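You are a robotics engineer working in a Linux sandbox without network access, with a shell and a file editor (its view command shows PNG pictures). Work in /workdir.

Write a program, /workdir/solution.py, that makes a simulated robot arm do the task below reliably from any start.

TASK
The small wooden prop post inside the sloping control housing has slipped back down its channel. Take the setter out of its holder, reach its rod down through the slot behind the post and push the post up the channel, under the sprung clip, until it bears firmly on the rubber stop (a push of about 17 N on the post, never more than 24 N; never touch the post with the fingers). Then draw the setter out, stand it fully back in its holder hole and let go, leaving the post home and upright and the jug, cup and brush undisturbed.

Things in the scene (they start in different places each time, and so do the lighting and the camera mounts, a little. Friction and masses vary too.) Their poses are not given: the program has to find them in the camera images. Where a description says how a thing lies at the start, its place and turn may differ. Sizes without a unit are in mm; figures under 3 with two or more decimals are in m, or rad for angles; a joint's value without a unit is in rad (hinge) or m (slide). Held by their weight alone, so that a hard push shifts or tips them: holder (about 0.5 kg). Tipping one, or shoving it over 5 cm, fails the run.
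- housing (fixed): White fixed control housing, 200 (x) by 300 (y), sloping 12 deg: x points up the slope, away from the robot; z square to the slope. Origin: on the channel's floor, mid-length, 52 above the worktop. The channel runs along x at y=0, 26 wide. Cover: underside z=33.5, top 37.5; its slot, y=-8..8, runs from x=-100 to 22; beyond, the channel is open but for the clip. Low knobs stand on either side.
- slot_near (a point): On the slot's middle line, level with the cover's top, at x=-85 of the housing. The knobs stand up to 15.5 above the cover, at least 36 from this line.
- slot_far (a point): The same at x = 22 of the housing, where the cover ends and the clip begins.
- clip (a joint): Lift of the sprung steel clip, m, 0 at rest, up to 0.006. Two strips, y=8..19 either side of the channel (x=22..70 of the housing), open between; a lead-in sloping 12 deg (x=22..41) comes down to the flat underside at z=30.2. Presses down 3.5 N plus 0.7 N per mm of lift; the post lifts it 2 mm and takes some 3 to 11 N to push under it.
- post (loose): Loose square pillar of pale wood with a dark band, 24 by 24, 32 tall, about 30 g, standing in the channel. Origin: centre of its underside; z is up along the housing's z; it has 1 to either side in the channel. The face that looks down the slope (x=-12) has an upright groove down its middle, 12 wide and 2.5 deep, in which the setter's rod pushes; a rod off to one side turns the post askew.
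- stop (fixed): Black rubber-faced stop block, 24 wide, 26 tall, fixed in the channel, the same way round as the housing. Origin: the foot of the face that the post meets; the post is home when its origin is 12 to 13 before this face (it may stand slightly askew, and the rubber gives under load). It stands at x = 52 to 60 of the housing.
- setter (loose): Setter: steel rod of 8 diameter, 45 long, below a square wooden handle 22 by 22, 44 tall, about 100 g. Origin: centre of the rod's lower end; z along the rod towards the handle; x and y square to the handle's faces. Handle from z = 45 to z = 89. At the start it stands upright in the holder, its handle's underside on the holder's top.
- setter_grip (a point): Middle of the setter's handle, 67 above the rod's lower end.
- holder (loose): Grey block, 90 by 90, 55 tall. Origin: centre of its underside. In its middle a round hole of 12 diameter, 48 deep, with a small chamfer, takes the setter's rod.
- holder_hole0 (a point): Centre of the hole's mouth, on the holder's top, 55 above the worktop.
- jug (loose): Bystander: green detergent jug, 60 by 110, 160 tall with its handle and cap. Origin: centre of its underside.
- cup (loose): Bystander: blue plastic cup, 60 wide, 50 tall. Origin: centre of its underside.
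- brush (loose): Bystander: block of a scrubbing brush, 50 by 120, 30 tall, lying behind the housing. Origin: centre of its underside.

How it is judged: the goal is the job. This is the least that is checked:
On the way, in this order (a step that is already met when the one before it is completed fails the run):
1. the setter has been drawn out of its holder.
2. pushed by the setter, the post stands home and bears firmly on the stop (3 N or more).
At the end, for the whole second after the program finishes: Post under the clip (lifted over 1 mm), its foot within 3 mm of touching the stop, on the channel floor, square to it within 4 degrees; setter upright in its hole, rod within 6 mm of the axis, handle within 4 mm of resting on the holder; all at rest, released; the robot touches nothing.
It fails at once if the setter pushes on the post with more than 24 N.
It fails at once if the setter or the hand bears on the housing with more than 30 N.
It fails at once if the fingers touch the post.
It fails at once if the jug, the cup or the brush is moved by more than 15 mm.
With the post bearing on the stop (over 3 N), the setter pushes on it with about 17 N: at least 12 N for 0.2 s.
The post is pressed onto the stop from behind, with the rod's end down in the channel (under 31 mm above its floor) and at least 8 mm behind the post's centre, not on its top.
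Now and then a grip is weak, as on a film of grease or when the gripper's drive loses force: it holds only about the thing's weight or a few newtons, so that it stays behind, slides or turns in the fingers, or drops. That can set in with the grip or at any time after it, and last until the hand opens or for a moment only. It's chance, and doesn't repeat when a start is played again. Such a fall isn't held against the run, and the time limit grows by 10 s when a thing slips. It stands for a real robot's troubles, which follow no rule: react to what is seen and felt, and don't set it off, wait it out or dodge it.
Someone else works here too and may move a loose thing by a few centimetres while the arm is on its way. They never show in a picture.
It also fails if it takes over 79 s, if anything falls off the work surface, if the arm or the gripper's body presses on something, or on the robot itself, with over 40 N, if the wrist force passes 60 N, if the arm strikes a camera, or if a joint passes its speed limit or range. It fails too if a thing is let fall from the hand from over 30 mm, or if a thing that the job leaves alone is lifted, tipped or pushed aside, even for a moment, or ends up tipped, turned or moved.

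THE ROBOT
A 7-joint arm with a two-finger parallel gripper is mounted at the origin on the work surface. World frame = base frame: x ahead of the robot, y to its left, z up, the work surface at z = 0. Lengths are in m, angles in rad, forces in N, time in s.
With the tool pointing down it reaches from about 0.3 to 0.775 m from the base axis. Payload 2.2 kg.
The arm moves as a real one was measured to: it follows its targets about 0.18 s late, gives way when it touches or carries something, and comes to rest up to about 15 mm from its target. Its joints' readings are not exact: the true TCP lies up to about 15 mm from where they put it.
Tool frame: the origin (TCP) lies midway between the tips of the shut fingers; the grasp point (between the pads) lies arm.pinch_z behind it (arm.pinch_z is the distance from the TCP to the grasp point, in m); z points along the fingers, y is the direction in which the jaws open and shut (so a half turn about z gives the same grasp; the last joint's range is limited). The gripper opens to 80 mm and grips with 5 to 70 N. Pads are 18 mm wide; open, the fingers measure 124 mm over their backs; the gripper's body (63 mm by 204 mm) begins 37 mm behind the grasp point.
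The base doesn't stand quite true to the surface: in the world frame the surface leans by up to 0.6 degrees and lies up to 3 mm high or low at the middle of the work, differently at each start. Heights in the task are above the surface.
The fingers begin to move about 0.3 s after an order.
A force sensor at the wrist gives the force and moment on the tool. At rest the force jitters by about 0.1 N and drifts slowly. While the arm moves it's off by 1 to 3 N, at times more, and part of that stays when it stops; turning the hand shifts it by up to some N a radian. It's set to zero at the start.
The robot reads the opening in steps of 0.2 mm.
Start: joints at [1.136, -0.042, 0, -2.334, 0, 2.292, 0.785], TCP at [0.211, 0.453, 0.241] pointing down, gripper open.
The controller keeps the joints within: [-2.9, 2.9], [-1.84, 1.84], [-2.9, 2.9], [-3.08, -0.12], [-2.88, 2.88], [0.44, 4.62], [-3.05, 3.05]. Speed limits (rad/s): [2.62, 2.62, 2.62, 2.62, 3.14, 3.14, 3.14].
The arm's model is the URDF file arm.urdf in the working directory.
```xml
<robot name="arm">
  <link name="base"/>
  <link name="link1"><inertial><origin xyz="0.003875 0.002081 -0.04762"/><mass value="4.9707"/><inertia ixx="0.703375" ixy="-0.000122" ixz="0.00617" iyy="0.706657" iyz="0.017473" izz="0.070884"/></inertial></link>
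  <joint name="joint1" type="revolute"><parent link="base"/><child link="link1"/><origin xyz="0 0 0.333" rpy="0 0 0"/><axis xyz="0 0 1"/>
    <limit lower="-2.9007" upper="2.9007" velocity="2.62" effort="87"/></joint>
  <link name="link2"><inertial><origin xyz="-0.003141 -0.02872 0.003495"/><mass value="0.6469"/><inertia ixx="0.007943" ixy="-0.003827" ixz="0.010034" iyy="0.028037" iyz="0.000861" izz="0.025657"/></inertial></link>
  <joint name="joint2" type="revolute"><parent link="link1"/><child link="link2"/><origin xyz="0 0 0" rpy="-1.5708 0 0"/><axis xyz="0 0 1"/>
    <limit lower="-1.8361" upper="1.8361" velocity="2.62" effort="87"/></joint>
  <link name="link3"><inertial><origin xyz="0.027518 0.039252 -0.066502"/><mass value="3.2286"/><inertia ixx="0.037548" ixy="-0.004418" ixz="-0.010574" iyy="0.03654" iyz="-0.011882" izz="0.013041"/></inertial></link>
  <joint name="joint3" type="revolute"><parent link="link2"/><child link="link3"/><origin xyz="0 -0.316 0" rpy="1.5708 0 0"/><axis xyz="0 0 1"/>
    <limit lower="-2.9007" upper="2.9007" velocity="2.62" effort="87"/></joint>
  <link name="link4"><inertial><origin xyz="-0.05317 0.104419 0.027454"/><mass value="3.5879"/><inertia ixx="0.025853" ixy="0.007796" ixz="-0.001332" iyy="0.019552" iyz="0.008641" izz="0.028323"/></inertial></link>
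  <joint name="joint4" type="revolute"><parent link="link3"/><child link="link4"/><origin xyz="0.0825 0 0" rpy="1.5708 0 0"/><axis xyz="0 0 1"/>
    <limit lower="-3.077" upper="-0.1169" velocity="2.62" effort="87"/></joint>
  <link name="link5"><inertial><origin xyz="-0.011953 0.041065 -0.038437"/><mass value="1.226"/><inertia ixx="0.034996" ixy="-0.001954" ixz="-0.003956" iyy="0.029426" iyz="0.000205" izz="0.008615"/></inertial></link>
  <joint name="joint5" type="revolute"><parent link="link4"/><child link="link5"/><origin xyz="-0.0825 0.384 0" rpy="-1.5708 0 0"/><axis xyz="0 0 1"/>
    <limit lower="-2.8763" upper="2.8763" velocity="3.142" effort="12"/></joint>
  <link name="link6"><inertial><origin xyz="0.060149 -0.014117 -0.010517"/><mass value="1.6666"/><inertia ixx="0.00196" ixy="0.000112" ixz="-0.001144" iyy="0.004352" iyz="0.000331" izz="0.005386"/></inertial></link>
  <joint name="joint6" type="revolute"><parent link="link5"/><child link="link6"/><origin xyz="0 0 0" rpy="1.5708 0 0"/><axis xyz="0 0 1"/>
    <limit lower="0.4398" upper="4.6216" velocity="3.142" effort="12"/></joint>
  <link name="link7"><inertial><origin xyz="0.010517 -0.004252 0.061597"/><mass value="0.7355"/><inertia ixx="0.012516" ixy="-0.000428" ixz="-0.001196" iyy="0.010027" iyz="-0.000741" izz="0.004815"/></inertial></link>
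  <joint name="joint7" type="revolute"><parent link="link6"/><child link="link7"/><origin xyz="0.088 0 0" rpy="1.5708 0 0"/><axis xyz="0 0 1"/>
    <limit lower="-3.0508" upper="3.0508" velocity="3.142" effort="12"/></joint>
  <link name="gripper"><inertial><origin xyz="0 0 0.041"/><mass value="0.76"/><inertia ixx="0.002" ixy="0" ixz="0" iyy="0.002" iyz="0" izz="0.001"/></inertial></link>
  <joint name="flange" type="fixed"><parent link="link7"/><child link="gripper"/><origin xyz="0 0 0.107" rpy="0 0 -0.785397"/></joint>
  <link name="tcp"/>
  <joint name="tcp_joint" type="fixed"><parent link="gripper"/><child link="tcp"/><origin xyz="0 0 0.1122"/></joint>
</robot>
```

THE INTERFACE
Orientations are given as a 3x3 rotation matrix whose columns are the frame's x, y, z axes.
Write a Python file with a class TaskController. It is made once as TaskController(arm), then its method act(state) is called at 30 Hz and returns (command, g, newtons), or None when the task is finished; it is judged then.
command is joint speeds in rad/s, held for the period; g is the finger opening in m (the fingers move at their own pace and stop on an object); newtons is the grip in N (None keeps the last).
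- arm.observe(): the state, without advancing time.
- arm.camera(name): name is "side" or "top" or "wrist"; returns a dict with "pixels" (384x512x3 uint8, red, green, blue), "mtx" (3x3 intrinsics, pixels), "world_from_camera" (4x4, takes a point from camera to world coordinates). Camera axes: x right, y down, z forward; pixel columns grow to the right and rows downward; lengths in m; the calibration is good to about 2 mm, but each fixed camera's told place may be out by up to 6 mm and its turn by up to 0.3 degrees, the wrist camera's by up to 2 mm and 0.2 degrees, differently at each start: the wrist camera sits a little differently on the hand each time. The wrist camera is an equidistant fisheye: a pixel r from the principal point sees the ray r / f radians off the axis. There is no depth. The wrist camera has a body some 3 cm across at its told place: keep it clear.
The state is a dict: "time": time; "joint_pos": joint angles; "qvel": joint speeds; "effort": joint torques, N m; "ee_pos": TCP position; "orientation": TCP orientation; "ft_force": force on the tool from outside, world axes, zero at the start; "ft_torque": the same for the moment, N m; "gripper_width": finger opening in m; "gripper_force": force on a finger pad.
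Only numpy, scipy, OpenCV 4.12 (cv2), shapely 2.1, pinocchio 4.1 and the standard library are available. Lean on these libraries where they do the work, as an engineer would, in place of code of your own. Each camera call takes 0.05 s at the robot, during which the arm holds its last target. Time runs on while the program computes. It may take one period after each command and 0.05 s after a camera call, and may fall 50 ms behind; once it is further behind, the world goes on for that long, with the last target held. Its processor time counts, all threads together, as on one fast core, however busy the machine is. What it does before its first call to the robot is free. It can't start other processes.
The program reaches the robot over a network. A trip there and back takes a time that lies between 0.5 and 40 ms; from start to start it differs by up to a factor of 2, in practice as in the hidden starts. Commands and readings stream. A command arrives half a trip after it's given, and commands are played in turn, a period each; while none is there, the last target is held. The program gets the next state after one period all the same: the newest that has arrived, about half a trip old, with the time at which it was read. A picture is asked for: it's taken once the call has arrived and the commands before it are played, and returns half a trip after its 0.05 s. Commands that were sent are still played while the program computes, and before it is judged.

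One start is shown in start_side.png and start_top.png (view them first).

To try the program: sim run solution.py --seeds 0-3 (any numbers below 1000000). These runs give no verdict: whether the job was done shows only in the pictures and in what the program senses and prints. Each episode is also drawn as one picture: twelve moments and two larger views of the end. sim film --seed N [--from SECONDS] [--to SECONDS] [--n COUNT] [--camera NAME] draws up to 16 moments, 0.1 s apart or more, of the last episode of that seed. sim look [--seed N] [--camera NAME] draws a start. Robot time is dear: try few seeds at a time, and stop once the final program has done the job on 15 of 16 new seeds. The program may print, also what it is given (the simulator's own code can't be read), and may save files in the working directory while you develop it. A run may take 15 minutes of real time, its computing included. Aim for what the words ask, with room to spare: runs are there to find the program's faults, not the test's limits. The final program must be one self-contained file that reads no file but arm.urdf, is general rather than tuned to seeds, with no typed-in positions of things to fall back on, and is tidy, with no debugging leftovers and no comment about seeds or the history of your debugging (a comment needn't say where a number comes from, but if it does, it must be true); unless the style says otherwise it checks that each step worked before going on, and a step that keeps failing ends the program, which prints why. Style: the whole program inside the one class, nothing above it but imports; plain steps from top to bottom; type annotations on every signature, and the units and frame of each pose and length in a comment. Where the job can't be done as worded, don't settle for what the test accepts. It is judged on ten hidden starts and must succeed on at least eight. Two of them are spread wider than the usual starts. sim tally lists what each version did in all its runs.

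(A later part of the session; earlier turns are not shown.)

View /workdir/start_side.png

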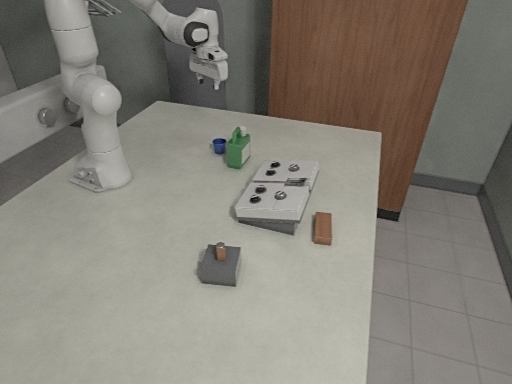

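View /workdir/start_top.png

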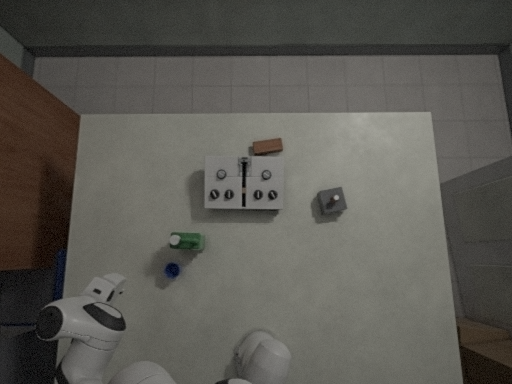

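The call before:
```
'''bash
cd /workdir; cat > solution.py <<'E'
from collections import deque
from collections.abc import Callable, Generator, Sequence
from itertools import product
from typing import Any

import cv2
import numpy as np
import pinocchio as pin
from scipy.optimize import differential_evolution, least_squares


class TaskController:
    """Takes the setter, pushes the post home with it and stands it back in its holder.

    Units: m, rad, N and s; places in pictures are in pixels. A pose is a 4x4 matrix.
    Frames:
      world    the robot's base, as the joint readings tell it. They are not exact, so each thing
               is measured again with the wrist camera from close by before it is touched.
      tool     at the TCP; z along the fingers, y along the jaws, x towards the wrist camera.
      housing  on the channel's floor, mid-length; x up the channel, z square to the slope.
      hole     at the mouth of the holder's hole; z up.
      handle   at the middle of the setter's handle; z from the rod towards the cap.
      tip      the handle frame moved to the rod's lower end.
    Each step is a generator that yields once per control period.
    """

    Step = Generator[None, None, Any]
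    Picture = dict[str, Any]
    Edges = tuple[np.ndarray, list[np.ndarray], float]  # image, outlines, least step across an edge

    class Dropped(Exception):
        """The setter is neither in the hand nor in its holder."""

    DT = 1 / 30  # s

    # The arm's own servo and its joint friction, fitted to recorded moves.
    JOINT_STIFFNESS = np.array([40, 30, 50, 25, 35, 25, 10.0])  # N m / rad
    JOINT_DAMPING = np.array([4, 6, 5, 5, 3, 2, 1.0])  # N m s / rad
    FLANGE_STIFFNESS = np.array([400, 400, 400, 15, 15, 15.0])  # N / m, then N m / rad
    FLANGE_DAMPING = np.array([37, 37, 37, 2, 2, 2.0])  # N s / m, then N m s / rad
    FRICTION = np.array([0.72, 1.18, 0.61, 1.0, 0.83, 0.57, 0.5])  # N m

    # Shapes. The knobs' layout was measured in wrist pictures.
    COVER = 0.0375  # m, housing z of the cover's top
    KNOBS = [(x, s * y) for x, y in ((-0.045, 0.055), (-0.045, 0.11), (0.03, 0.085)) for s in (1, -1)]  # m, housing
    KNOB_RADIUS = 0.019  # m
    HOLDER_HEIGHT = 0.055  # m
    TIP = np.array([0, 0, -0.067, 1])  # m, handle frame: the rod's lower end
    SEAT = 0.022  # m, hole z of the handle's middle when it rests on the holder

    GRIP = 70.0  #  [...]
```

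            yield from self._move(self._in_slot(self._tip_x(), self.PUSH_HEIGHT), 0.03)
            yield from self._settle()

    def _put_back(self) -> Step:
        """Stand the held setter in the hole and let go."""
        headings = self._yaw(self.housing) + np.radians([90, 60, 120, 30, 150, 0, 180, -30, -60, -90, -120, -150])
        heading = next((h for h in headings if self._can_reach(self._over_hole(-0.045, h))), headings[0])
        yield from self._travel(self._aimed_at(self._over_hole(0.075, heading), self.hole[:3, 3]))
        for aside in (0.0, 0.0, 0.0035, -0.0035):  # m along the handle's x, which the camera judges least well
            yield from self._wait(0.15)
            for _ in range(4):
                picture = self._look()
                self._grip_unchanged(picture)
                self._see_hole(picture)
                goal = self._over_hole(0.028, heading, aside)
                if np.linalg.norm((goal - self._hand())[:3, 3]) < 0.008:
                    break
                yield from self._move(goal)
                yield from self._settle()
            yield from self._move(self._over_hole(0.007, heading, aside), 0.07)
            yield from self._settle()
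            if (yield from self._shift(-0.017, 0.02, limit=4)) and (yield from self._shift(-0.029, 0.05, limit=6)):
                yield from self._shift(-0.011, 0.008, limit=3)
            depth = (self.hole[:, 3] - self._tip())[2]  # m
            if depth > 0.038:
                self._say(f"rod {1000 * depth:.1f} mm down the hole: letting go")
                yield from self._let_go()
                return
            self._say("the rod missed the hole")
            yield from self._shift(depth + 0.035, 0.06, limit=15)
        raise RuntimeError("the rod will not go into the hole")

    def _pick_up_fallen(self) -> Step:
        """Find the dropped setter and pick it up; return False if it has fallen back into its hole.

        It is gripped aslant, so that it can be stood in the hole with the hand slanting the other way.
        Where there is no room for that, it is first moved to a free place on the worktop."""
        self.held = self.upright_grip
        yield from self._let_go()
        midway = (self.hole[:3, 3] + self.housing[:3, 3]) / 2
        yield from self._travel(self._holding(self._pose(midway + [0, 0, 0.22])))
        yield from self._wait(0.2)
        spot = self._spot_fallen(self._look())  # world
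        for _ in range(2):
            yield from self._travel(self._holding(self._pose(spot + [0, 0, 0.04], self._yaw(self._hand()))))
            yield from self._wait(0.2)
            picture = self._look()
            if np.linalg.norm((spot - self.hole[:3, 3])[:2]) < 0.06 and self._see_standing(picture) is not None:
                return False
            handle = self._see_fallen(picture)
            slant = yield from self._grip_fallen(handle)
            if slant <= np.radians(55):
                self.holder_sightings.clear()  # the readings err differently with the hand aslant
                return True
            spot = yield from self._lay_down()
        raise RuntimeError("there is no room to grip the fallen setter")

    def _grip_fallen(self, handle: np.ndarray) -> Step:
        """Grip and lift the handle (world pose); return the angle between the fingers and the rod."""
        for slant, face in product(np.radians([0, 25, 45, 55, 75, 90, 110]), np.radians([0, 90, 180, 270])):
            grip = self._pose([0, 0, 0], face) @ np.linalg.inv(self._slanted_grip(slant))  # tool in the handle frame
            goal = self._pose([0, 0, 0.004]) @ handle @ grip
            if abs(goal[2, 1]) < 0.45 and self._can_reach(goal):
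                break
        else:
            raise RuntimeError("the fallen setter lies where the hand cannot get at it")
        self._say(f"picking the setter up at {np.degrees(slant):.0f} degrees to its rod")
        self.opening = 0.042
        yield from self._travel(self._pose([0, 0, 0.03]) @ goal @ self._pose([0, 0, -0.03]))
        yield from self._settle()
        handle = self._see_fallen_again(self._look(), handle)
        goal = self._pose([0, 0, 0.004]) @ handle @ grip
        yield from self._move(self._pose([0, 0, 0.025]) @ goal, 0.07)
        yield from self._move(goal, 0.025, limit=4)
        self.held = np.linalg.solve(self._hand(), handle @ self._pose([0, 0, 0], face))
        if not (yield from self._close_hand()):
            raise self.Dropped("no good hold on the fallen setter")
        yield from self._shift(0.05, 0.08)
        self._grip_unchanged(self._look())
        return slant

    def _lay_down(self) -> Step:
        """Lay the held setter where it can be gripped aslant; return that place (world)."""
        level, here = self.hole[2, 3] - self.HOLDER_HEIGHT, self._hand()[:3, 3]
        places = [self._pose([0, 0, 0], bearing) @ self._pose([reach, 0, level + 0.011], turn, np.pi / 2)
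                  for bearing, reach, turn in product(np.arange(-1.0, 1.01, 0.2), (0.42, 0.52), (0, 0.8, -0.8, 1.6, -1.6))]
        for place in sorted(places, key=lambda p: np.linalg.norm(p[:3, 3] - here)):
            goal = place @ np.linalg.inv(self.held)
            regrip = self._pose([0, 0, 0.004]) @ place @ np.linalg.inv(self._slanted_grip(np.radians(45)))
            if self._can_reach(regrip, 0.03) and self._can_reach(self._pose([0, 0, 0.005]) @ goal):
                yield from self._travel(self._pose([0, 0, 0.02]) @ goal)
                yield from self._shift(-0.028, 0.02, limit=4)
                yield from self._let_go()
                return place[:3, 3]
        raise RuntimeError("there is no free place to lay the setter down")

    # ------------------------------------------------------------------ the grip

    def _close_hand(self) -> Step:
        """Close on the handle and measure how it sits; return whether the pads press firmly."""
        self.opening = 0.0
        yield from self._wait(0.9)
        doubt = np.array([0.003, 0.004, 0.001, 0.02, 0.04, 0.1])
        self.held = self._see_held(self._look(), doubt)
        yield from self._wait(0.1)
        return self._pads_firm()

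    def _let_go(self) -> Step:
        self.opening = self.OPEN
        yield from self._wait(0.7)
        if self.state["gripper_width"] < 0.03:
            raise RuntimeError("the hand does not open")
        yield from self._shift(0.05, limit=15)

    def _pads_firm(self) -> bool:
        return self.state["gripper_force"] > self.GRIP / 2 and 0.019 < self.state["gripper_width"] < 0.0235

    def _grip_unchanged(self, picture: Picture) -> bool:
        """Measure the setter in the fingers again; return whether it has stayed where it was."""
        seen = self._see_held(picture, np.array([0.005, 0.002, 0.005, 0.01, 0.1, 0.01]))
        slip = np.linalg.norm((seen - self.held) @ self.TIP)  # m
        if slip > 0.004:
            self._say(f"the setter has slipped {1000 * slip:.0f} mm in the fingers")
            self.held = seen
            return False
        self.held = pin.SE3.Interpolate(pin.SE3(self.held), pin.SE3(seen), 0.3).homogeneous
        return self._pads_firm()

    def _grip_fit_for_work(self) -> bool:
        self._grip_unchanged(self._look())
        return self._pads_firm() and np.linalg.norm((self.held - self.upright_grip)[:3, 3]) < 0.011

    def _slanted_grip(self, slant: float) -> np.ndarray:
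        """Handle in the tool frame, with the rod turned towards the camera by slant (rad)."""
        return self.upright_grip @ self._pose([0, 0, 0], 0, slant)

    # ------------------------------------------------------------------ poses

    @staticmethod
    def _pose(position: Sequence[float] | np.ndarray, yaw: float = 0.0, rise: float = 0.0) -> np.ndarray:
        """Pose at position (m), turned by yaw about z, its x axis then raised by rise (rad)."""
        return pin.SE3(pin.rpy.rpyToMatrix(0, -rise, yaw), np.array(position, float)).homogeneous

    @staticmethod
    def _nudge(pose: np.ndarray, change: np.ndarray) -> np.ndarray:
        """The pose shifted along (m), then turned about (rad), its own x, y and z."""
        return pose @ pin.SE3(pin.rpy.rpyToMatrix(-change[3:]).T, change[:3]).homogeneous

    @staticmethod
    def _yaw(pose: np.ndarray) -> float:
        return float(np.arctan2(pose[1, 0], pose[0, 0]))

    def _hand(self) -> np.ndarray:
        """Tool pose in the world, as read."""
        return pin.SE3(np.asarray(self.state["orientation"]), np.asarray(self.state["ee_pos"])).homogeneous

    def _tip(self) -> np.ndarray:
        """The rod's end in the world (m, homogeneous)."""
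        return self._hand() @ self.held @ self.TIP

    def _tip_x(self) -> float:
        """Housing x of the rod's end (m)."""
        return float(np.linalg.solve(self.housing, self._tip())[0])

    def _holding(self, tip: np.ndarray) -> np.ndarray:
        """Tool pose that puts the held setter's tip frame at tip (both in the world)."""
        return tip @ self._pose(-self.TIP[:3]) @ np.linalg.inv(self.held)

    def _in_slot(self, x: float, z: float) -> np.ndarray:
        """Tool pose (world) with the rod's end at x, z of the housing (m).

        The rod leans back, so that its end pushes the post at mid-height, and the jaws
        lie along the slot, so that the pads take the push by pressure rather than friction."""
        lean = self._pose([x, 0, z], 0, np.radians(4))
        return self._holding(self.housing @ lean @ self._pose([0, 0, 0], np.pi / 2))

    def _over_hole(self, height: float, heading: float, aside: float = 0.0) -> np.ndarray:
        """Tool pose (world) with the rod upright and its end height (m) above the hole's mouth."""
        return self._holding(self.hole @ self._pose([0, 0, height], heading) @ self._pose([aside, 0, 0]))

    def _aimed_at(self, hand: np.ndarray, point: np.ndarray) -> np.ndarray:
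        """The tool pose shifted sideways until the wrist camera looks straight at point (all in the world)."""
        camera = hand @ self.mount
        offset = point - camera[:3, 3]
        return self._pose(offset - camera[:3, 2] * offset[2] / camera[2, 2]) @ hand

    # ------------------------------------------------------------------ room to move

    @staticmethod
    def _hand_shape() -> np.ndarray:
        """Points on the outside of the fingers, the gripper's body, the camera and the wrist (m, tool frame)."""
        fingers = [*product((-0.009, 0.009), (-0.03, -0.02, 0.02, 0.03), [0]), *product((-0.012, 0.012), (-0.043, 0.043), [-0.03])]
        body = product((-0.032, 0, 0.032), np.linspace(-0.104, 0.104, 11), (-0.044, -0.11))
        camera = product((0.055, 0.092), (-0.01, 0.027), (-0.075, -0.11))
        wrist = [(0.06 * np.cos(a), 0.06 * np.sin(a), z) for a in np.arange(8) * np.pi / 4 for z in (-0.14, -0.22)]
        return np.array([*fingers, *body, *camera, *wrist])

    def _ground(self, points: np.ndarray, margin: float = 0.0) -> np.ndarray:
        """World z (m) of whatever is under each point (m, world), with every thing widened by margin (m)."""
        worktop = self.hole[2, 3] - self.HOLDER_HEIGHT
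        normal, cover = self.housing[:3, 2], self.housing @ [0, 0, self.COVER, 1]
        slope = cover[2] - (points[:, :2] - cover[:2]) @ normal[:2] / normal[2]
        x, y, _ = ((np.c_[points[:, :2], slope] - cover[:3]) @ self.housing[:3, :3]).T
        raised = (abs(y) < 0.025 + margin) & (x > 0.065 - margin)
        for knob_x, knob_y in self.KNOBS:
            raised |= np.hypot(x - knob_x, y - knob_y) < 0.015 + margin
        height = np.where((abs(x) < 0.1 + margin) & (abs(y) < 0.15 + margin), slope + 0.0155 * raised, worktop)
        on_holder = abs((points[:, :2] - self.hole[:2, 3]) @ pin.rpy.rpyToMatrix(0, 0, self.holder_yaw)[:2, :2])
        height[on_holder.max(axis=1) < 0.045 + margin] = self.hole[2, 3]
        for centre, radius, tall in self.bystanders:
            near = np.linalg.norm(points[:, :2] - centre, axis=1) < radius + margin
            height[near] = np.maximum(height[near], worktop + tall)
        return height

    def _clearance(self, hand: np.ndarray, margin: float) -> float:
        """Least height (m) of the hand at this world pose above the things under it."""
        points = self.hand_points @ hand[:3, :3].T + hand[:3, 3]
        return float((points[:, 2] - self._ground(points, margin)).min())

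    def _can_reach(self, hand: np.ndarray, margin: float = 0.005) -> bool:
        """Whether the hand fits at this world pose and the arm gets there without folding up."""
        if hand[2, 2] > -0.4 or self._clearance(hand, margin) < -0.001:
            return False
        q = self._posture(hand)
        within = (q > [-2.7, -1.6, -2.7, -2.97, -2.7, 1.0, -2.95]) & (q < [2.7, 1.6, 2.7, -0.5, 2.7, 4.2, 2.95])
        return bool(within.all() and abs(self._fk(q) - hand).max() < 0.002)

    # ------------------------------------------------------------------ motion

    def _travel(self, goal: np.ndarray) -> Step:
        """Go to a tool pose (world): up as far as needed to clear everything, across, and down."""
        start, end, here = self.plan, self._posture(goal), self._fk(self.plan)
        for level in min(here[2, 3], goal[2, 3]) + np.arange(0, 0.3, 0.02):  # m, least world z of the TCP on the way
            rise, fall = max(level - here[2, 3], 0), max(level - goal[2, 3], 0)
            up = self._ik(self._pose([0, 0, rise]) @ here, start, 12)
            over = self._ik(self._pose([0, 0, fall]) @ goal, end, 12)
            path = [self._fk(q) for q in np.linspace(up, over, 13)]
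            tips = np.array([hand @ self.held @ self.TIP for hand in path])[:, :3]
            if (tips[:, 2] - self._ground(tips, 0.025)).min() > 0.015 and all(self._clearance(h, 0.025) > 0.03 for h in path):
                break
        across = 0.7 + max(abs(over - up).max() / 1.1, np.linalg.norm((path[-1] - path[0])[:3, 3]) / 0.35)  # s
        lasts = np.array([0.5 + rise / 0.2, across, 0.5 + fall / 0.15])  # s; the three legs overlap a little
        begins = np.cumsum([0, 0.65 * lasts[0] * (rise > 0), across - 0.3 * lasts[2]])
        for t in np.arange(self.DT, (begins + lasts)[2 if fall else 1] + self.DT, self.DT):
            self.plan = start + self._ease((t - begins) / lasts) @ np.diff([start, up, over, end], axis=0)
            yield

    def _move(self, goal: np.ndarray, speed: float = 0.1, limit: float = 8.0) -> Step:
        """Go straight to a tool pose (world) at speed (m/s); stop and return False if the force changes by limit (N)."""
        start, zero, unloaded = self._fk(self.plan), np.mean(self.forces, axis=0), self.bias.copy()
        shift, turn = (goal - start)[:3, 3], pin.log3(start[:3, :3].T @ goal[:3, :3])
        seconds = 0.4 + max(np.linalg.norm(shift) / speed, np.linalg.norm(turn) / 0.9)
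        for share in self._ease(np.linspace(0, 1, int(seconds / self.DT) + 1)[1:]):
            if min(np.linalg.norm(self.forces[k] - zero) for k in (-1, -2)) > limit:
                self.plan, self.bias = np.array(self.state["joint_pos"]), unloaded
                self.trail.extend([self.plan] * 4)
                yield from self._wait(0.25)
                return False
            pose = pin.SE3(start[:3, :3] @ pin.exp3(share * turn), start[:3, 3] + share * shift)
            self.plan = self._ik(pose.homogeneous, self.plan)
            yield
        return True

    def _shift(self, up: float, speed: float = 0.1, limit: float = 8.0) -> Step:
        """Move along the world's z by up (m)."""
        return (yield from self._move(self._pose([0, 0, up]) @ self._fk(self.plan), speed, limit))

    def _settle(self) -> Step:
        """Give the rod's end up to a second to come within 0.7 mm of its planned place."""
        yield from self._wait(0.13)
        for _ in range(26):
            if np.linalg.norm((self._fk(self.plan) - self._hand()) @ self.held @ self.TIP) < 0.0007:
                return
            yield

    def _wait(self, seconds: float) -> Step:
        for _ in range(round(seconds / self.DT)):
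            yield

    @staticmethod
    def _ease(progress: np.ndarray) -> np.ndarray:
        u = np.clip(progress, 0, 1)
        return u**3 * (10 - 15 * u + 6 * u * u)

    def _servo(self) -> np.ndarray:
        """Joint speeds (rad/s) that make the soft, sticky arm follow the plan.

        The torque that the plan needs is turned into an offset of the arm's target through its stiffness."""
        self.trail.append(self.plan)
        q, speeds = np.asarray(self.state["joint_pos"]), np.diff(self.trail, axis=0) / self.DT
        error = self.trail[0] - q  # the readings answer the plan of three periods ago
        flange = self._jacobian(q, self.flange)
        tip = flange[:3] - pin.skew(self._tip()[:3] - self.data.oMf[self.flange].translation) @ flange[3:]
        stiffness = np.diag(self.JOINT_STIFFNESS) + flange.T * self.FLANGE_STIFFNESS @ flange
        damping = np.diag(self.JOINT_DAMPING) + flange.T * self.FLANGE_DAMPING @ flange
        capped = error / max(1, np.linalg.norm(tip @ error) / 0.004)
        pull = 300 * tip.T @ tip @ capped
        self.bias = self.bias + 2 * self.DT * (stiffness @ capped.clip(-0.015, 0.015) + pull)
        torque = (pin.crba(self.model, self.data, q) @ ((speeds[2] - speeds[1]) / self.DT).clip(-3, 3)
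                  + damping @ (speeds[2] + 0.4 * (speeds[0] - self.state["qvel"]))
                  + 0.8 * self.FRICTION * np.tanh((speeds[2] + 10 * error) / 0.005)
                  + 0.3 * stiffness @ error + pull + self.bias)
        goal = np.clip(self.plan + np.linalg.solve(stiffness, torque),
                       self.model.lowerPositionLimit + 0.02, self.model.upperPositionLimit - 0.02)
        command = np.clip((goal - self.target) / self.DT, -2, 2)
        self.target = self.target + command * self.DT
        return command

    def _fk(self, q: np.ndarray) -> np.ndarray:
        pin.framesForwardKinematics(self.model, self.data, q)
        return self.data.oMf[self.tcp].homogeneous.copy()

    def _jacobian(self, q: np.ndarray, frame: int) -> np.ndarray:
        return pin.computeFrameJacobian(self.model, self.data, q, frame, pin.LOCAL_WORLD_ALIGNED)

    def _ik(self, goal: np.ndarray, q: np.ndarray, rounds: int = 3) -> np.ndarray:
        """Joint angles near q for a tool pose (world); joint 3 moves little, which keeps the elbow up."""
        freedom = np.array([1, 1, 0.05, 1, 1, 1, 1])
        for _ in range(rounds):
            now, jacobian = self._fk(q), self._jacobian(q, self.tcp)
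            miss = np.r_[(goal - now)[:3, 3], pin.log3(goal[:3, :3] @ now[:3, :3].T)]
            step = freedom * (jacobian.T @ np.linalg.solve(jacobian * freedom @ jacobian.T + 1e-6 * np.eye(6), miss))
            q = q + step / max(1, abs(step).max() / 0.2)
            if abs(miss).max() < 1e-4:
                break
        return q

    def _posture(self, goal: np.ndarray) -> np.ndarray:
        """Joint angles for a tool pose (world), the same wherever the arm comes from."""
        bearing, yaw = np.arctan2(goal[1, 3], goal[0, 3]), np.arctan2(goal[0, 1], -goal[1, 1])
        q = self._ik(goal, np.array([bearing, 0.1, 0, -2.3, 0, 2.4, np.pi / 4 + bearing - yaw]), 40)
        q[6] = (q[6] + np.pi) % (2 * np.pi) - np.pi
        return q

    # ------------------------------------------------------------------ finding things

    def _spot_housing(self, top: Picture) -> np.ndarray:
        """Housing pose (world) from the top camera."""
        grid = self._grid(np.arange(0.1, 1.0, 0.004), np.arange(-0.6, 0.6, 0.004), 0.085)
        centre, yaw, score = self._match_housing(top, np.eye(4), grid, np.radians(np.arange(-51, 52, 3)))
        if score < 0.45:
            raise RuntimeError("the housing is not to be seen")
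        guess = self._pose([*centre[:2], 0.052], yaw) @ self._pose([0.008, 0, 0], 0, np.radians(12))
        return self._fit(top, guess, np.array([0.01, 0.01, 0.001, 0.003, 0.003, 0.05]), self._housing_edges, (2, 2))[0]

    def _spot_handle(self, top: Picture, side: Picture) -> np.ndarray:
        """Where (m, world) both fixed cameras see a small speck of wood at the height of the standing handle."""
        grid = self._grid(np.arange(0.1, 0.85, 0.004), np.arange(-0.7, 0.7, 0.004), self.HOLDER_HEIGHT + self.SEAT)
        local = (grid - self.housing[:3, 3]) @ self.housing[:3, :3]
        score = 1.0 * ((abs(local[..., 0]) > 0.11) | (abs(local[..., 1]) > 0.16))
        for picture, radius in ((top, 10), (side, 15)):  # pixels, a ring that passes outside the handle
            wood = cv2.GaussianBlur(self._woodiness(picture), (0, 0), 1.0)
            specks = cv2.dilate(wood - cv2.dilate(wood, self._ring(radius)), np.ones((3, 3), np.uint8))
            score *= self._sample(specks.clip(0), picture, np.eye(4), grid) + 0.004
        if score.max() < 7e-5:
            raise RuntimeError("the setter is not to be seen")
        return grid[np.unravel_index(score.argmax(), score.shape)]

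    def _spot_colour(self, top: Picture, channel: int, height: float) -> np.ndarray:
        """World x and y (m) of the thing, about height (m) tall, in which a colour channel stands out most."""
        rgb = top["pixels"].astype(np.float32)
        colour = rgb[..., channel] - np.delete(rgb, channel, axis=2).max(axis=2)
        grid = self._grid(np.arange(0.1, 0.85, 0.005), np.arange(-0.65, 0.65, 0.005), height)
        score = cv2.GaussianBlur(self._sample(colour, top, np.eye(4), grid).clip(0, 20), (0, 0), 6)
        return grid[np.unravel_index(score.argmax(), score.shape)][:2]

    def _see_housing(self, picture: Picture, search: bool = False) -> None:
        """Update the housing's pose from a wrist picture; with search, from further off than a few mm."""
        guess, doubt, reaches = self.housing, np.array([0.003, 0.003, 0.002, 0.005, 0.005, 0.005]), (6, 3, 2)
        if search:
            grid = self._grid(np.arange(-46, 47) * 0.004, np.arange(-46, 47) * 0.004, self.COVER)
            centre, yaw, _ = self._match_housing(picture, guess, grid, np.radians([-3, 0, 3]))
            guess = guess @ self._pose([*centre[:2], 0], yaw)
            doubt, reaches = np.array([0.01, 0.01, 0.015, 0.03, 0.03, 0.04]), (12, 8, 4, 2)
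        pose, share = self._fit(picture, guess, doubt, self._housing_edges, reaches)
        if share > 0.35:
            self.housing = pose
        elif search:
            raise RuntimeError("the wrist camera cannot make out the housing")

    def _see_post(self, picture: Picture) -> tuple[float, float]:
        """Housing x (m) of the rear and the front of the post's top, seen through the slot."""
        xs = np.arange(-0.098, 0.068, 0.0005)
        strip = self._grid(xs, np.linspace(0, 0.004, 5), 0.032)
        profile = self._sample(self._redness(picture), picture, self.housing, strip).mean(axis=1)
        middle = np.convolve(profile, np.ones(48), "same").argmax()
        wood, background = profile[max(middle - 12, 0):middle + 12].mean(), np.median(profile)
        if wood < background + 8:
            raise RuntimeError("the post is not to be seen in the channel")
        gaps = np.flatnonzero(profile < (wood + background) / 2)
        return xs[max(gaps[gaps < middle], default=0)], xs[min(gaps[gaps > middle], default=-1)]

    def _see_standing(self, picture: Picture, with_holder: bool = True) -> np.ndarray | None:
        """World pose of the handle, its y roughly along the slot, or None if it is not standing in the holder."""
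        expected = self.hole[:3, 3] + [0, 0, self.SEAT]
        spots = [self._at_height(picture, pixel, expected[2]) for pixel, _, _ in self._wood_patches(picture)]
        spot = min(spots, key=lambda p: np.linalg.norm(p - expected), default=None)
        if spot is None or np.linalg.norm(spot - expected) > 0.09:
            return None
        doubt = np.array([0.003, 0.003, 0.0002, 0.01, 0.01, 0.3])
        handle = self._match_handle(picture, self._pose(spot), np.array([0.018, 0.018, 0, 0, 0, 0.8]))
        handle, share = self._fit(picture, handle, doubt, self._handle_edges, (6, 4, 2))
        if with_holder:
            if not self._see_holder(picture, handle[:3, 3] - [0, 0, self.SEAT]):
                return None
            guess = self.hole @ self._pose([0, 0, self.SEAT], self._yaw(handle))
            handle, share = self._fit(picture, guess, doubt, self._handle_edges, (6, 4, 2))
        wanted = self._yaw(self._hand()) if not with_holder else self._yaw(self.housing) + np.pi / 2
        yaw = wanted + (self._yaw(handle) - wanted + np.pi / 4) % (np.pi / 2) - np.pi / 4
        pose = self.hole @ self._pose([0, 0, 0], yaw)
        pose[:3, 3] = handle[:3, 3]
        return pose if share > 0.45 else None

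    def _see_hole(self, picture: Picture) -> None:
        """Update the pose of the empty hole from a wrist picture."""
        grid = self._grid(np.arange(-45, 46) * 0.002, np.arange(-45, 46) * 0.002, 0.0)  # m, hole frame
        shade = np.log(self._sample(self._light(picture), picture, self.hole, grid) + 3)
        around, further = cv2.erode(shade, self._ring(6)), cv2.dilate(shade, self._ring(9))
        score = around - cv2.blur(shade, (3, 3)) - 0.5 * (further - np.median(shade[30:-30, 30:-30])).clip(0)
        peak = np.unravel_index(cv2.blur(score, (3, 3)).argmax(), score.shape)
        distance = np.linalg.norm(grid - grid[peak], axis=2)
        dark = (np.median(shade[distance < 0.02]) - shade - 0.2).clip(1e-6, 0.4) * (distance < 0.011)
        centre = self.hole @ [*np.average(grid.reshape(-1, 3), axis=0, weights=dark.ravel()), 1]
        if not self._see_holder(picture, centre[:3]):
            self._say("the holder is not clearly seen")

    def _see_holder(self, picture: Picture, centre: np.ndarray) -> bool:
        """Update the hole's pose from the square top around centre (m, world); return whether it was there."""
        eye, yaws = picture["world_from_camera"][:3, 3], np.radians(np.arange(-45, 45, 2))
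        # For each turn and each side: how sharp an edge lies 29 to 61 mm out, in steps of 0.5 mm.
        sides = np.exp(1j * (yaws[:, None] + np.arange(4) * np.pi / 2))[..., None, None]
        marks = sides * (np.arange(56, 125)[:, None] * 0.0005 + 1j * np.linspace(-0.032, 0.032, 7))
        marks = np.stack([marks.real, marks.imag, 0 * marks.real], axis=-1).reshape(4 * len(yaws), -1, 3)
        shade = self._sample(np.log(self._light(picture) + 3), picture, self._pose(centre), marks)
        step = (shade[:, 4 * 7:] - shade[:, :-4 * 7]).reshape(len(yaws), 4, -1, 7)
        sharpness = np.maximum(step, -0.6 * step).clip(0, 0.25).mean(axis=-1) ** 0.5
        # The four sides must agree on one size, which tells the height, and on one small shift.
        spread = int(min(90 * (0.005 if self.holder_sightings else 0.025) / (eye - centre)[2], 18))
        sizes, shifts = np.arange(-spread, spread + 1)[:, None], np.arange(-6, 7)
        pairs = sharpness[:, :2, 32 + sizes + shifts] + sharpness[:, 2:, 32 + sizes - shifts] - 0.001 * shifts**2
        turn, size = np.unravel_index(pairs.max(axis=-1).sum(axis=1).argmax(), (len(yaws), len(sizes)))
        guess = self._pose(centre, yaws[turn]) @ self._pose([*0.0005 * shifts[pairs[turn, :, size].argmax(axis=-1)], 0])
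        guess[:3, 3] = eye + (guess[:3, 3] - eye) * 90 / (90 + size - spread)
        top, share = self._fit(picture, guess, np.array([0.002, 0.002, 0.003, 0.01, 0.01, 0.03]), self._holder_edges, (2, 2))
        if share < 0.35:
            return False
        self.holder_sightings.append((top[2, 3], -top[1, 2], top[0, 2]))
        height, *lean = np.median(self.holder_sightings, axis=0)
        mouth = eye + (top[:3, 3] - eye) * (height - eye[2]) / (top[2, 3] - eye[2])
        self.hole, self.holder_yaw = self._nudge(np.eye(4), np.r_[mouth, lean, 0]), self._yaw(top)
        return True

    def _see_held(self, picture: Picture, doubt: np.ndarray) -> np.ndarray:
        """Handle pose in the tool frame, seen between the fingers."""
        picture = picture | {"world_from_camera": self.mount}
        pose, share = self._fit(picture, self.held, doubt, self._handle_edges, (8, 4, 2))
        if share < 0.6:
            guess = self._match_handle(picture, self.held, np.array([0.02, 0, 0.032, 0, 0.9, 0]))
            moved = self._fit(picture, guess, np.maximum(doubt, 0.005), self._handle_edges, (8, 4, 2))
            pose, share = moved if moved[1] > share + 0.1 else (pose, share)
        if share < 0.3 or self.state["gripper_width"] < 0.015 or np.linalg.norm(pose[:3, 3]) > 0.036:
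            raise self.Dropped("the setter is not in the fingers")
        return pose

    def _spot_fallen(self, picture: Picture) -> np.ndarray:
        """Where (m, world) the reddest patch of wood of about the handle's size lies."""
        eye, best = picture["world_from_camera"][:3, 3], (0.0, None)
        for pixel, area, redness in self._wood_patches(picture):
            ray = np.linspace(eye, self._at_height(picture, pixel, self.hole[2, 3] - self.HOLDER_HEIGHT), 150)
            spot = ray[np.argmax(ray[:, 2] < self._ground(ray) + 0.015)]
            size = area * (np.linalg.norm(spot - eye) / picture["mtx"][0, 0]) ** 2  # m^2
            x, y, _, _ = np.linalg.solve(self.housing, [*spot, 1])
            behind_housing = x > 0.11 and abs(y) < 0.2  # where the brush lies
            if size < 0.0025 and not behind_housing and np.linalg.norm(spot[:2]) < 0.8 and size * redness > best[0]:
                best = (size * redness, spot)
        if best[1] is None:
            raise RuntimeError("the fallen setter is not to be seen")
        return best[1]

    def _see_fallen(self, picture: Picture) -> np.ndarray:
        """World pose of the handle of a setter that lies somewhere or leans in the slot."""
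        spot = self._spot_fallen(picture)
        x, y, z, _ = np.linalg.solve(self.housing, [*spot, 1])
        on_housing = abs(x) < 0.11 and abs(y) < 0.16 and z > 0.03
        flat = self.housing @ self._pose([x, y, self.COVER + 0.011]) if on_housing else self._pose(spot - [0, 0, 0.003])
        lying = flat @ self._pose([0, 0, 0], 0, np.pi / 2)
        guesses = [self._match_handle(picture, lying, np.array([0, 0.012, 0.012, np.pi / 2, 0, 0]))]
        guesses += [self._match_handle(picture, self._nudge(guesses[0], np.array([0.004, 0, 0, turn, 0, 0])),
                                       np.array([0.008, 0.005, 0.005, 0.2, 0.5, 0.8])) for turn in (0, np.pi)]
        guesses.append(self._nudge(guesses[0], np.array([0, 0, 0, np.pi, 0, 0])))
        if on_housing and abs(y) < 0.035:
            leaning = self.housing @ self._pose([x, 0, 0.064])
            guesses.append(self._match_handle(picture, leaning, np.array([0.02, 0.012, 0.003, 0.2, 0.6, 0.8])))
        doubt = np.array([0.002, 0.002, 0.002, 0.05, 0.05, 0.05])
        fits = [self._fit(picture, guess, doubt, self._handle_edges, (4, 2)) for guess in guesses]
        handle, share = max(fits, key=lambda fit: fit[1] + self._rod_evidence(picture, fit[0]))
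        if share < 0.4:
            raise RuntimeError("cannot make out how the fallen setter lies")
        return handle

    def _see_fallen_again(self, picture: Picture, handle: np.ndarray) -> np.ndarray:
        """The handle's world pose, corrected from close by."""
        guess = self._match_handle(picture, handle, np.array([0.006, 0.012, 0.012, 0, 0, 0]))
        pose, share = self._fit(picture, guess, np.array([0.003, 0.003, 0.003, 0.03, 0.02, 0.02]), self._handle_edges, (6, 4, 2))
        if share < 0.4:
            raise self.Dropped("the fallen setter is not where it was seen")
        return pose

    def _rod_evidence(self, picture: Picture, handle: np.ndarray) -> float:
        """From 0 to 1: how clearly a rod stands out from its background where this handle pose (world) puts it."""
        eye = np.linalg.solve(handle, picture["world_from_camera"])[:3, 3]
        across = np.array([-eye[1], eye[0], 0]) / np.linalg.norm(eye[:2])
        points = np.linspace([0, 0, -0.063], [0, 0, -0.03], 12)[:, None] + np.linspace(-0.006, 0.006, 9)[:, None] * across
        shade = self._sample(np.log(self._light(picture) + 3), picture, handle, points)
        steps = abs(np.median(shade[:, 2:] - shade[:, :-2], axis=0))
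        return float(np.clip(3 * np.sqrt(steps[:3].max() * steps[-3:].max()), 0, 1))

    # ------------------------------------------------------------------ models to look for

    @staticmethod
    def _handle_shape() -> tuple[np.ndarray, np.ndarray]:
        """Points on the handle's rounded corners, and round the foot of its steel cap (m, handle frame)."""
        signs = np.array(list(product((1, -1), repeat=3)))
        ways = np.vstack([np.eye(3), (1 - np.eye(3)) / np.sqrt(2)])
        angle = np.linspace(0, 2 * np.pi, 32, endpoint=False)
        return ((signs[:, None] * ([0.008, 0.008, 0.019] + 0.003 * ways)).reshape(-1, 3),
                np.c_[0.0102 * np.cos(angle), 0.0102 * np.sin(angle), np.full(32, 0.022)])

    def _handle_edges(self, picture: Picture, pose: np.ndarray) -> Edges:
        eye = np.linalg.solve(pose, picture["world_from_camera"])[:3, 3]  # m, handle frame
        sees_cap = eye[2] > 0.035
        pixels = self._project(picture, pose, self.wood).astype(np.float32)
        hull = self.wood[cv2.convexHull(pixels, clockwise=True, returnPoints=False).ravel()]
        outlines = [np.linspace(a, b, int(np.linalg.norm(a - b) / 0.002) + 1)[1:-1]
                    for a, b in zip(hull, np.roll(hull, -1, axis=0))
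                    if np.linalg.norm(a - b) > 0.01 and not (sees_cap and min(a[2], b[2]) > 0.015)]
        if sees_cap:
            outlines.append(self.cap[((self.cap @ eye).argmax() - np.arange(-5, 6)) % len(self.cap)])
        return -self._redness(picture), outlines, 2.0

    def _holder_edges(self, picture: Picture, pose: np.ndarray) -> Edges:
        corners = 0.045 * np.array([[1, 1, 0], [-1, 1, 0], [-1, -1, 0], [1, -1, 0], [1, 1, 0]])  # m, on its top
        return self._light(picture), [np.linspace(a, b, 25)[1:-1] for a, b in zip(corners, corners[1:])], 1.0

    def _housing_edges(self, picture: Picture, pose: np.ndarray) -> Edges:
        """The slot's two edges and the half of each knob's skirt that faces the camera (m, housing frame)."""
        eye = np.linalg.solve(pose, picture["world_from_camera"])[:3, 3]
        outlines = [np.linspace([0.022, 0.008, self.COVER], [-0.085, 0.008, self.COVER], 31),
                    np.linspace([-0.085, -0.008, self.COVER], [0.022, -0.008, self.COVER], 31)]
        for x, y in self.KNOBS:
            angle = np.arctan2(eye[1] - y, eye[0] - x) + np.linspace(-1.6, 1.6, 18)
            outlines.append([x, y, self.COVER] + self.KNOB_RADIUS * np.c_[np.cos(angle), np.sin(angle), 0 * angle])
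        return self._light(picture), outlines, 3.0

    def _match_housing(self, picture: Picture, frame: np.ndarray, grid: np.ndarray,
                       yaws: np.ndarray) -> tuple[np.ndarray, float, float]:
        """Place (m) on a 4 mm grid in frame, turn (rad) and score at which the slot and knobs match best."""
        shade = np.log(self._sample(self._light(picture), picture, frame, grid) + 3)
        marks = cv2.morphologyEx(shade, cv2.MORPH_BLACKHAT, np.ones((13, 13), np.uint8))
        u, v = np.mgrid[-36:37, -36:37] * 0.004
        scores = []
        for yaw in yaws:
            x, y = u * np.cos(yaw) + v * np.sin(yaw), v * np.cos(yaw) - u * np.sin(yaw)
            pattern = (abs(y) < 0.008) & (abs(x + 0.01) < 0.08)
            for knob_x, knob_y in self.KNOBS:  # the upper two have bright tops
                r = np.hypot(x - knob_x, y - knob_y)
                pattern |= (r < self.KNOB_RADIUS) & ((knob_x < 0) | (r > 0.014))
            scores.append(cv2.matchTemplate(marks, pattern.astype(np.float32), cv2.TM_CCOEFF_NORMED))
        k, i, j = np.unravel_index(np.argmax(scores), np.shape(scores))
        return grid[i + 36, j + 36], yaws[k], scores[k][i, j]

    def _match_handle(self, picture: Picture, guess: np.ndarray, spans: np.ndarray) -> np.ndarray:
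        """Handle pose within spans (m, rad; handle frame) of guess whose silhouette best covers the wood seen."""
        gain = (self._woodiness(picture)[::2, ::2] / 0.04 - 1.5).clip(-1, 1)
        axes, points = np.diag(spans)[spans > 0], np.vstack([self.cap[::2], self.wood])

        def cost(x: np.ndarray) -> float:
            pose = self._nudge(guess, x @ axes)
            pixels = (self._project(picture, pose, points) * 8).astype(np.int32)  # sixteenths of gain's pixels
            mask = cv2.fillConvexPoly(np.zeros(gain.shape, np.uint8), cv2.convexHull(pixels[16:]), 1, shift=4)
            if (picture["world_from_camera"] - pose)[:3, 3] @ pose[:3, 2] > 0.022:
                cv2.fillConvexPoly(mask, pixels[:16], 0, shift=4)
            return -cv2.mean(gain, mask)[0] * cv2.countNonZero(mask)

        best = differential_evolution(cost, [(-1, 1)] * len(axes), popsize=8, maxiter=20, tol=0.02, polish=False, rng=0)
        return self._nudge(guess, best.x @ axes)

    def _fit(self, picture: Picture, guess: np.ndarray, doubt: np.ndarray,
             edges: Callable[[Picture, np.ndarray], Edges], reaches: Sequence[int]) -> tuple[np.ndarray, float]:
        """Move a pose until its model's outlines lie on the picture's edges; also return the share of them that do.

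        doubt (m, rad; the model's frame) is how far off guess may be; reaches (pixels) narrow the search."""
        x = np.zeros(6)
        for reach in reaches:
            pose = self._nudge(guess, x * doubt)
            points, pixels, across = self._seek(picture, pose, edges(picture, pose), reach)

            def misses(x: np.ndarray) -> np.ndarray:
                off = ((self._project(picture, self._nudge(guess, x * doubt), points) - pixels) * across).sum(axis=1)
                return np.r_[reach / 3 * np.arctan(off * 3 / reach), 0.7 * x]

            result = least_squares(misses, x, method="lm", xtol=1e-3, ftol=1e-3, x_scale=1.0)
            x = result.x
        return self._nudge(guess, x * doubt), float(np.mean((abs(result.fun[:-6]) < 0.6) & across.any(axis=1)))

    def _seek(self, picture: Picture, pose: np.ndarray, edges: Edges, reach: int) -> tuple[np.ndarray, np.ndarray, np.ndarray]:
        """Look across the outlines, which have the image's lower values on their left, for the steepest step.

        Returns the model's points (m), the pixels found and the directions searched (zero where nothing was found)."""
        image, outlines, least = edges
        starts, ends = np.vstack([o[:-1] for o in outlines]), np.vstack([o[1:] for o in outlines])
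        points = (starts + ends) / 2
        pixels = self._project(picture, pose, points)
        along = self._project(picture, pose, ends) - self._project(picture, pose, starts)
        along /= np.linalg.norm(along, axis=1, keepdims=True) + 1e-9
        across, steps = np.c_[-along[:, 1], along[:, 0]], np.arange(-reach - 1, reach + 1.1, 0.5)
        lines = pixels[:, None] + steps[:, None] * across[:, None]
        profile = np.mean([self._read(image, lines + k * along[:, None]) for k in (-1, 0, 1)], axis=0)
        slope = profile[:, 2:] - profile[:, :-2]
        best = slope[:, 1:-1].argmax(axis=1) + 1
        before, peak, after = (slope[np.arange(len(best)), best + k] for k in (-1, 0, 1))
        offset = steps[best + 1] + 0.25 * (before - after) / np.minimum(before - 2 * peak + after, -1e-6)
        across *= ((peak > least) & (peak >= before) & (peak >= after))[:, None]
        return points, pixels + offset[:, None] * across, across

    # ------------------------------------------------------------------ pictures

    def _look(self) -> Picture:
        return self.arm.camera("wrist") | {"fisheye": True}

    @staticmethod
    def _project(picture: Picture, pose: np.ndarray, points: np.ndarray) -> np.ndarray:
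        """Pixels of points (m) given in the frame at pose."""
        view = np.linalg.solve(picture["world_from_camera"], pose)
        p = points @ view[:3, :3].T + view[:3, 3]
        radius = np.hypot(p[..., :1], p[..., 1:2]) + 1e-12
        scale = np.arctan2(radius, p[..., 2:]) / radius if "fisheye" in picture else 1 / p[..., 2:]
        return p[..., :2] * scale * picture["mtx"][0, 0] + picture["mtx"][:2, 2]

    @staticmethod
    def _at_height(picture: Picture, pixel: np.ndarray, z: float) -> np.ndarray:
        """Where (m, world) the ray through a pixel of the wrist camera reaches world z (m)."""
        camera, off_axis = picture["world_from_camera"], (pixel - picture["mtx"][:2, 2]) / picture["mtx"][0, 0]
        angle = np.linalg.norm(off_axis)
        ray = camera[:3, :3] @ np.r_[off_axis * np.sinc(angle / np.pi), np.cos(angle)]
        return camera[:3, 3] + ray * (z - camera[2, 3]) / ray[2]

    @staticmethod
    def _read(image: np.ndarray, pixels: np.ndarray) -> np.ndarray:
        return cv2.remap(image, pixels.astype(np.float32), None, cv2.INTER_LINEAR, borderMode=cv2.BORDER_REPLICATE)

    def _sample(self, image: np.ndarray, picture: Picture, pose: np.ndarray, points: np.ndarray) -> np.ndarray:
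        return self._read(image, self._project(picture, pose, points))

    @staticmethod
    def _grid(xs: np.ndarray, ys: np.ndarray, z: float) -> np.ndarray:
        x, y = np.meshgrid(xs, ys, indexing="ij")
        return np.dstack([x, y, np.full_like(x, z)])

    @staticmethod
    def _ring(radius: int) -> np.ndarray:
        return cv2.circle(np.zeros((2 * radius + 1, 2 * radius + 1), np.uint8), (radius, radius), radius, 1)

    @staticmethod
    def _light(picture: Picture) -> np.ndarray:
        """Brightness, roughly linear in the light, so that blur does not move the edges."""
        grey = cv2.cvtColor(picture["pixels"], cv2.COLOR_RGB2GRAY).astype(np.float32)
        return cv2.GaussianBlur(grey * grey / 255, (0, 0), 0.7)

    @staticmethod
    def _redness(picture: Picture) -> np.ndarray:
        return cv2.GaussianBlur(picture["pixels"][..., 0].astype(np.float32) - picture["pixels"][..., 2], (0, 0), 0.7)

    @staticmethod
    def _woodiness(picture: Picture) -> np.ndarray:
        """Above 0.1 on the handle and near 0 on grey things, in light or shade."""
        red, green, blue = cv2.split(cv2.GaussianBlur(picture["pixels"].astype(np.float32), (0, 0), 0.7))
        return (red - green) / (red + green + blue + 30)

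    def _wood_patches(self, picture: Picture) -> list[tuple[np.ndarray, int, float]]:
        """Centre (pixels), area (pixels) and mean woodiness above the threshold of each patch of wood."""
        excess = self._woodiness(picture) - 0.06
        count, labels, stats, centres = cv2.connectedComponentsWithStats((excess > 0).astype(np.uint8))
        sums = np.bincount(labels.ravel(), excess.ravel())
        return [(centres[k], stats[k, 4], sums[k] / stats[k, 4]) for k in range(1, count) if stats[k, 4] > 40]
E
python3 - <<'E'
s=open('/workdir/solution.py').read()
s=s.replace("""        self.post_home = False
        self.steps""","""        self.holder_yaw = 0.0  # rad, world
        self.post_home = False
        self.steps""")
open('/workdir/solution.py','w').write(s)
E
cat > dev/wrap.py <<'E'
import pickle as _pk, zlib as _z, sys as _sys
_FAULTS={}
class _Arm:
    def __init__(s,arm): s.a=arm; s.pinch_z=arm.pinch_z; s.pics=[]; s.c=None
    def observe(s): return s.a.observe()
    def camera(s,n):
        p=s.a.camera(n); c=s.c
        s.pics.append(dict(p,name=n,state=c.state,held=c.held.copy(),housing=getattr(c,'housing',None),hole=getattr(c,'hole',None),who=c._where(),
            bystanders=getattr(c,'bystanders',None),holder_yaw=c.holder_yaw,mount=getattr(c,'mount',None),sightings=list(c.holder_sightings),fits=[])); return p
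_Base=TaskController
class TaskController(_Base):
    def __init__(s,arm):
        a=_Arm(arm); a.c=s; super().__init__(a); s._log=[]; s._first={}; s._fault=None; s._t0=None
    def _where(s):
        f=_sys._getframe();o=[]
        while f: o.append(f.f_code.co_name); f=f.f_back
        return o[2:6]
    def _fit(s,pic,guess,doubt,edges,reaches):
        r=super()._fit(pic,guess,doubt,edges,reaches); s.arm.pics[-1]['fits'].append((edges.__name__,r[0],r[1],np.array_equal(pic['world_from_camera'],s.mount))); return r
    def _key(s): return _z.crc32(s.arm.pics[0]['world_from_camera'].round(3).tobytes())%100000
    def act(s,st):
        try: r=super().act(st)
        except Exception:
            import traceback; print(traceback.format_exc()); r=None
        g=s.steps;names=[]
        while g is not None: names.append(g.gi_code.co_name); g=g.gi_yieldfrom
        t=st['time']
        for n in names: s._first.setdefault(n,t)
        f=_FAULTS.get(s._key())
        if r and f and f[0] in s._first and t>=s._first[f[0]]+f[1]:
            if s._t0 is None: s._t0=t; s._n=0; print('   INJECT',f,round(t,1),names)
            s._n+=1
            if f[2]=='drop' and s._n<=8: r=(r[0],0.026,r[2])
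            if f[2]=='slide' and s._n<=f[3]: r=(r[0],0.0235,r[2])
            if f[2]=='weak' and s._fault is None:
                if s.opening>0: s._fault='over'
                else: r=(r[0],0.0235 if len(f)>3 else r[1],5.)
        s._log.append(dict(st,plan=s.plan.copy(),want=s._fk(s.plan),held=s.held.copy(),bias=s.bias.copy(),opening=s.opening,housing=getattr(s,'housing',None),names=names))
        if r is None: _pk.dump((s._log,s.arm.pics),open(f'data/run_{s._key()}.pkl','wb')); print('LOG',s._key())
        return r
E
mkdir -p data/old; cp data/run_*.pkl data/old/
cat > dev/t_ik.py <<'E'
import sys,itertools,time;sys.path.insert(0,'.')
import numpy as np;from solution import TaskController as B
np.set_printoptions(precision=2,suppress=True,linewidth=150)
class A: pinch_z=.0088
c=B(A);Q=[]
for hx,hy,yaw in itertools.product((.44,.48,.55,.62,.7),(-.15,0,.15),(-.4,-.2,0,.2,.4)):
    c.housing=c._pose([hx,hy,.06],yaw,.21);q=c._posture(c._in_slot(-.05,.085));qs=[q]
    path=[(-.05,z) for z in np.linspace(.085,.015,35)]+[(x,.015) for x in np.linspace(-.05,.04,45)];err=0
    for x,z in path: g=c._in_slot(x,z);q=c._ik(g,q);qs.append(q);err=max(err,abs(c._fk(q)-g).max())
    qs=np.array(qs);Q.append(qs);d=abs(np.diff(qs,axis=0)).max()
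    if d>.025 or err>1e-3 or qs[:,3].min()<-2.98: print(hx,hy,yaw,qs[35],round(d,3),err)
Q=np.vstack(Q);print(Q.min(0),Q.max(0))
E
python3 dev/t_ik.py
```

```text
0.44 -0.15 -0.4 [-0.4  -0.05  0.01 -2.9  -0.33  3.13 -0.44] 0.027 2.4504527351698613e-08
0.44 -0.15 -0.2 [-0.23 -0.05 -0.02 -2.88  0.51  3.12 -1.35] 0.032 2.2958969669861773e-08
0.44 0 -0.4 [-0.07 -0.09  0.03 -2.89 -0.85  3.02  0.4 ] 0.026 1.2001519611448686e-08
0.44 0 -0.2 [-0.14 -0.1   0.04 -2.93 -0.72  3.11  0.02] 0.039 8.719998756054337e-09
0.44 0 0 [-0.   -0.11  0.   -2.99 -0.    3.16 -0.79] 0.01 1.7672768803933536e-10
0.44 0 0.2 [ 0.14 -0.1  -0.04 -2.93  0.72  3.11 -1.6 ] 0.039 8.718544011743212e-09
0.44 0 0.4 [ 0.07 -0.09 -0.03 -2.89  0.85  3.02 -1.97] 0.026 1.2000382187959957e-08
0.44 0.15 0.2 [ 0.23 -0.05  0.02 -2.88 -0.51  3.12 -0.22] 0.032 2.2963870832670708e-08
0.44 0.15 0.4 [ 0.4  -0.05 -0.01 -2.9   0.33  3.13 -1.13] 0.027 2.449226821354955e-08
0.48 0 -0.2 [-0.08 -0.01  0.01 -2.82 -0.61  3.08 -0.05] 0.025 2.3073368375647885e-08
0.48 0 0.2 [ 0.08 -0.01 -0.01 -2.82  0.61  3.08 -1.52] 0.025 2.3071374886940443e-08
[-0.49 -0.46 -0.04 -3.03 -0.85  2.52 -2.31] [ 0.49  0.66  0.04 -1.65  0.85  3.16  0.74]
```

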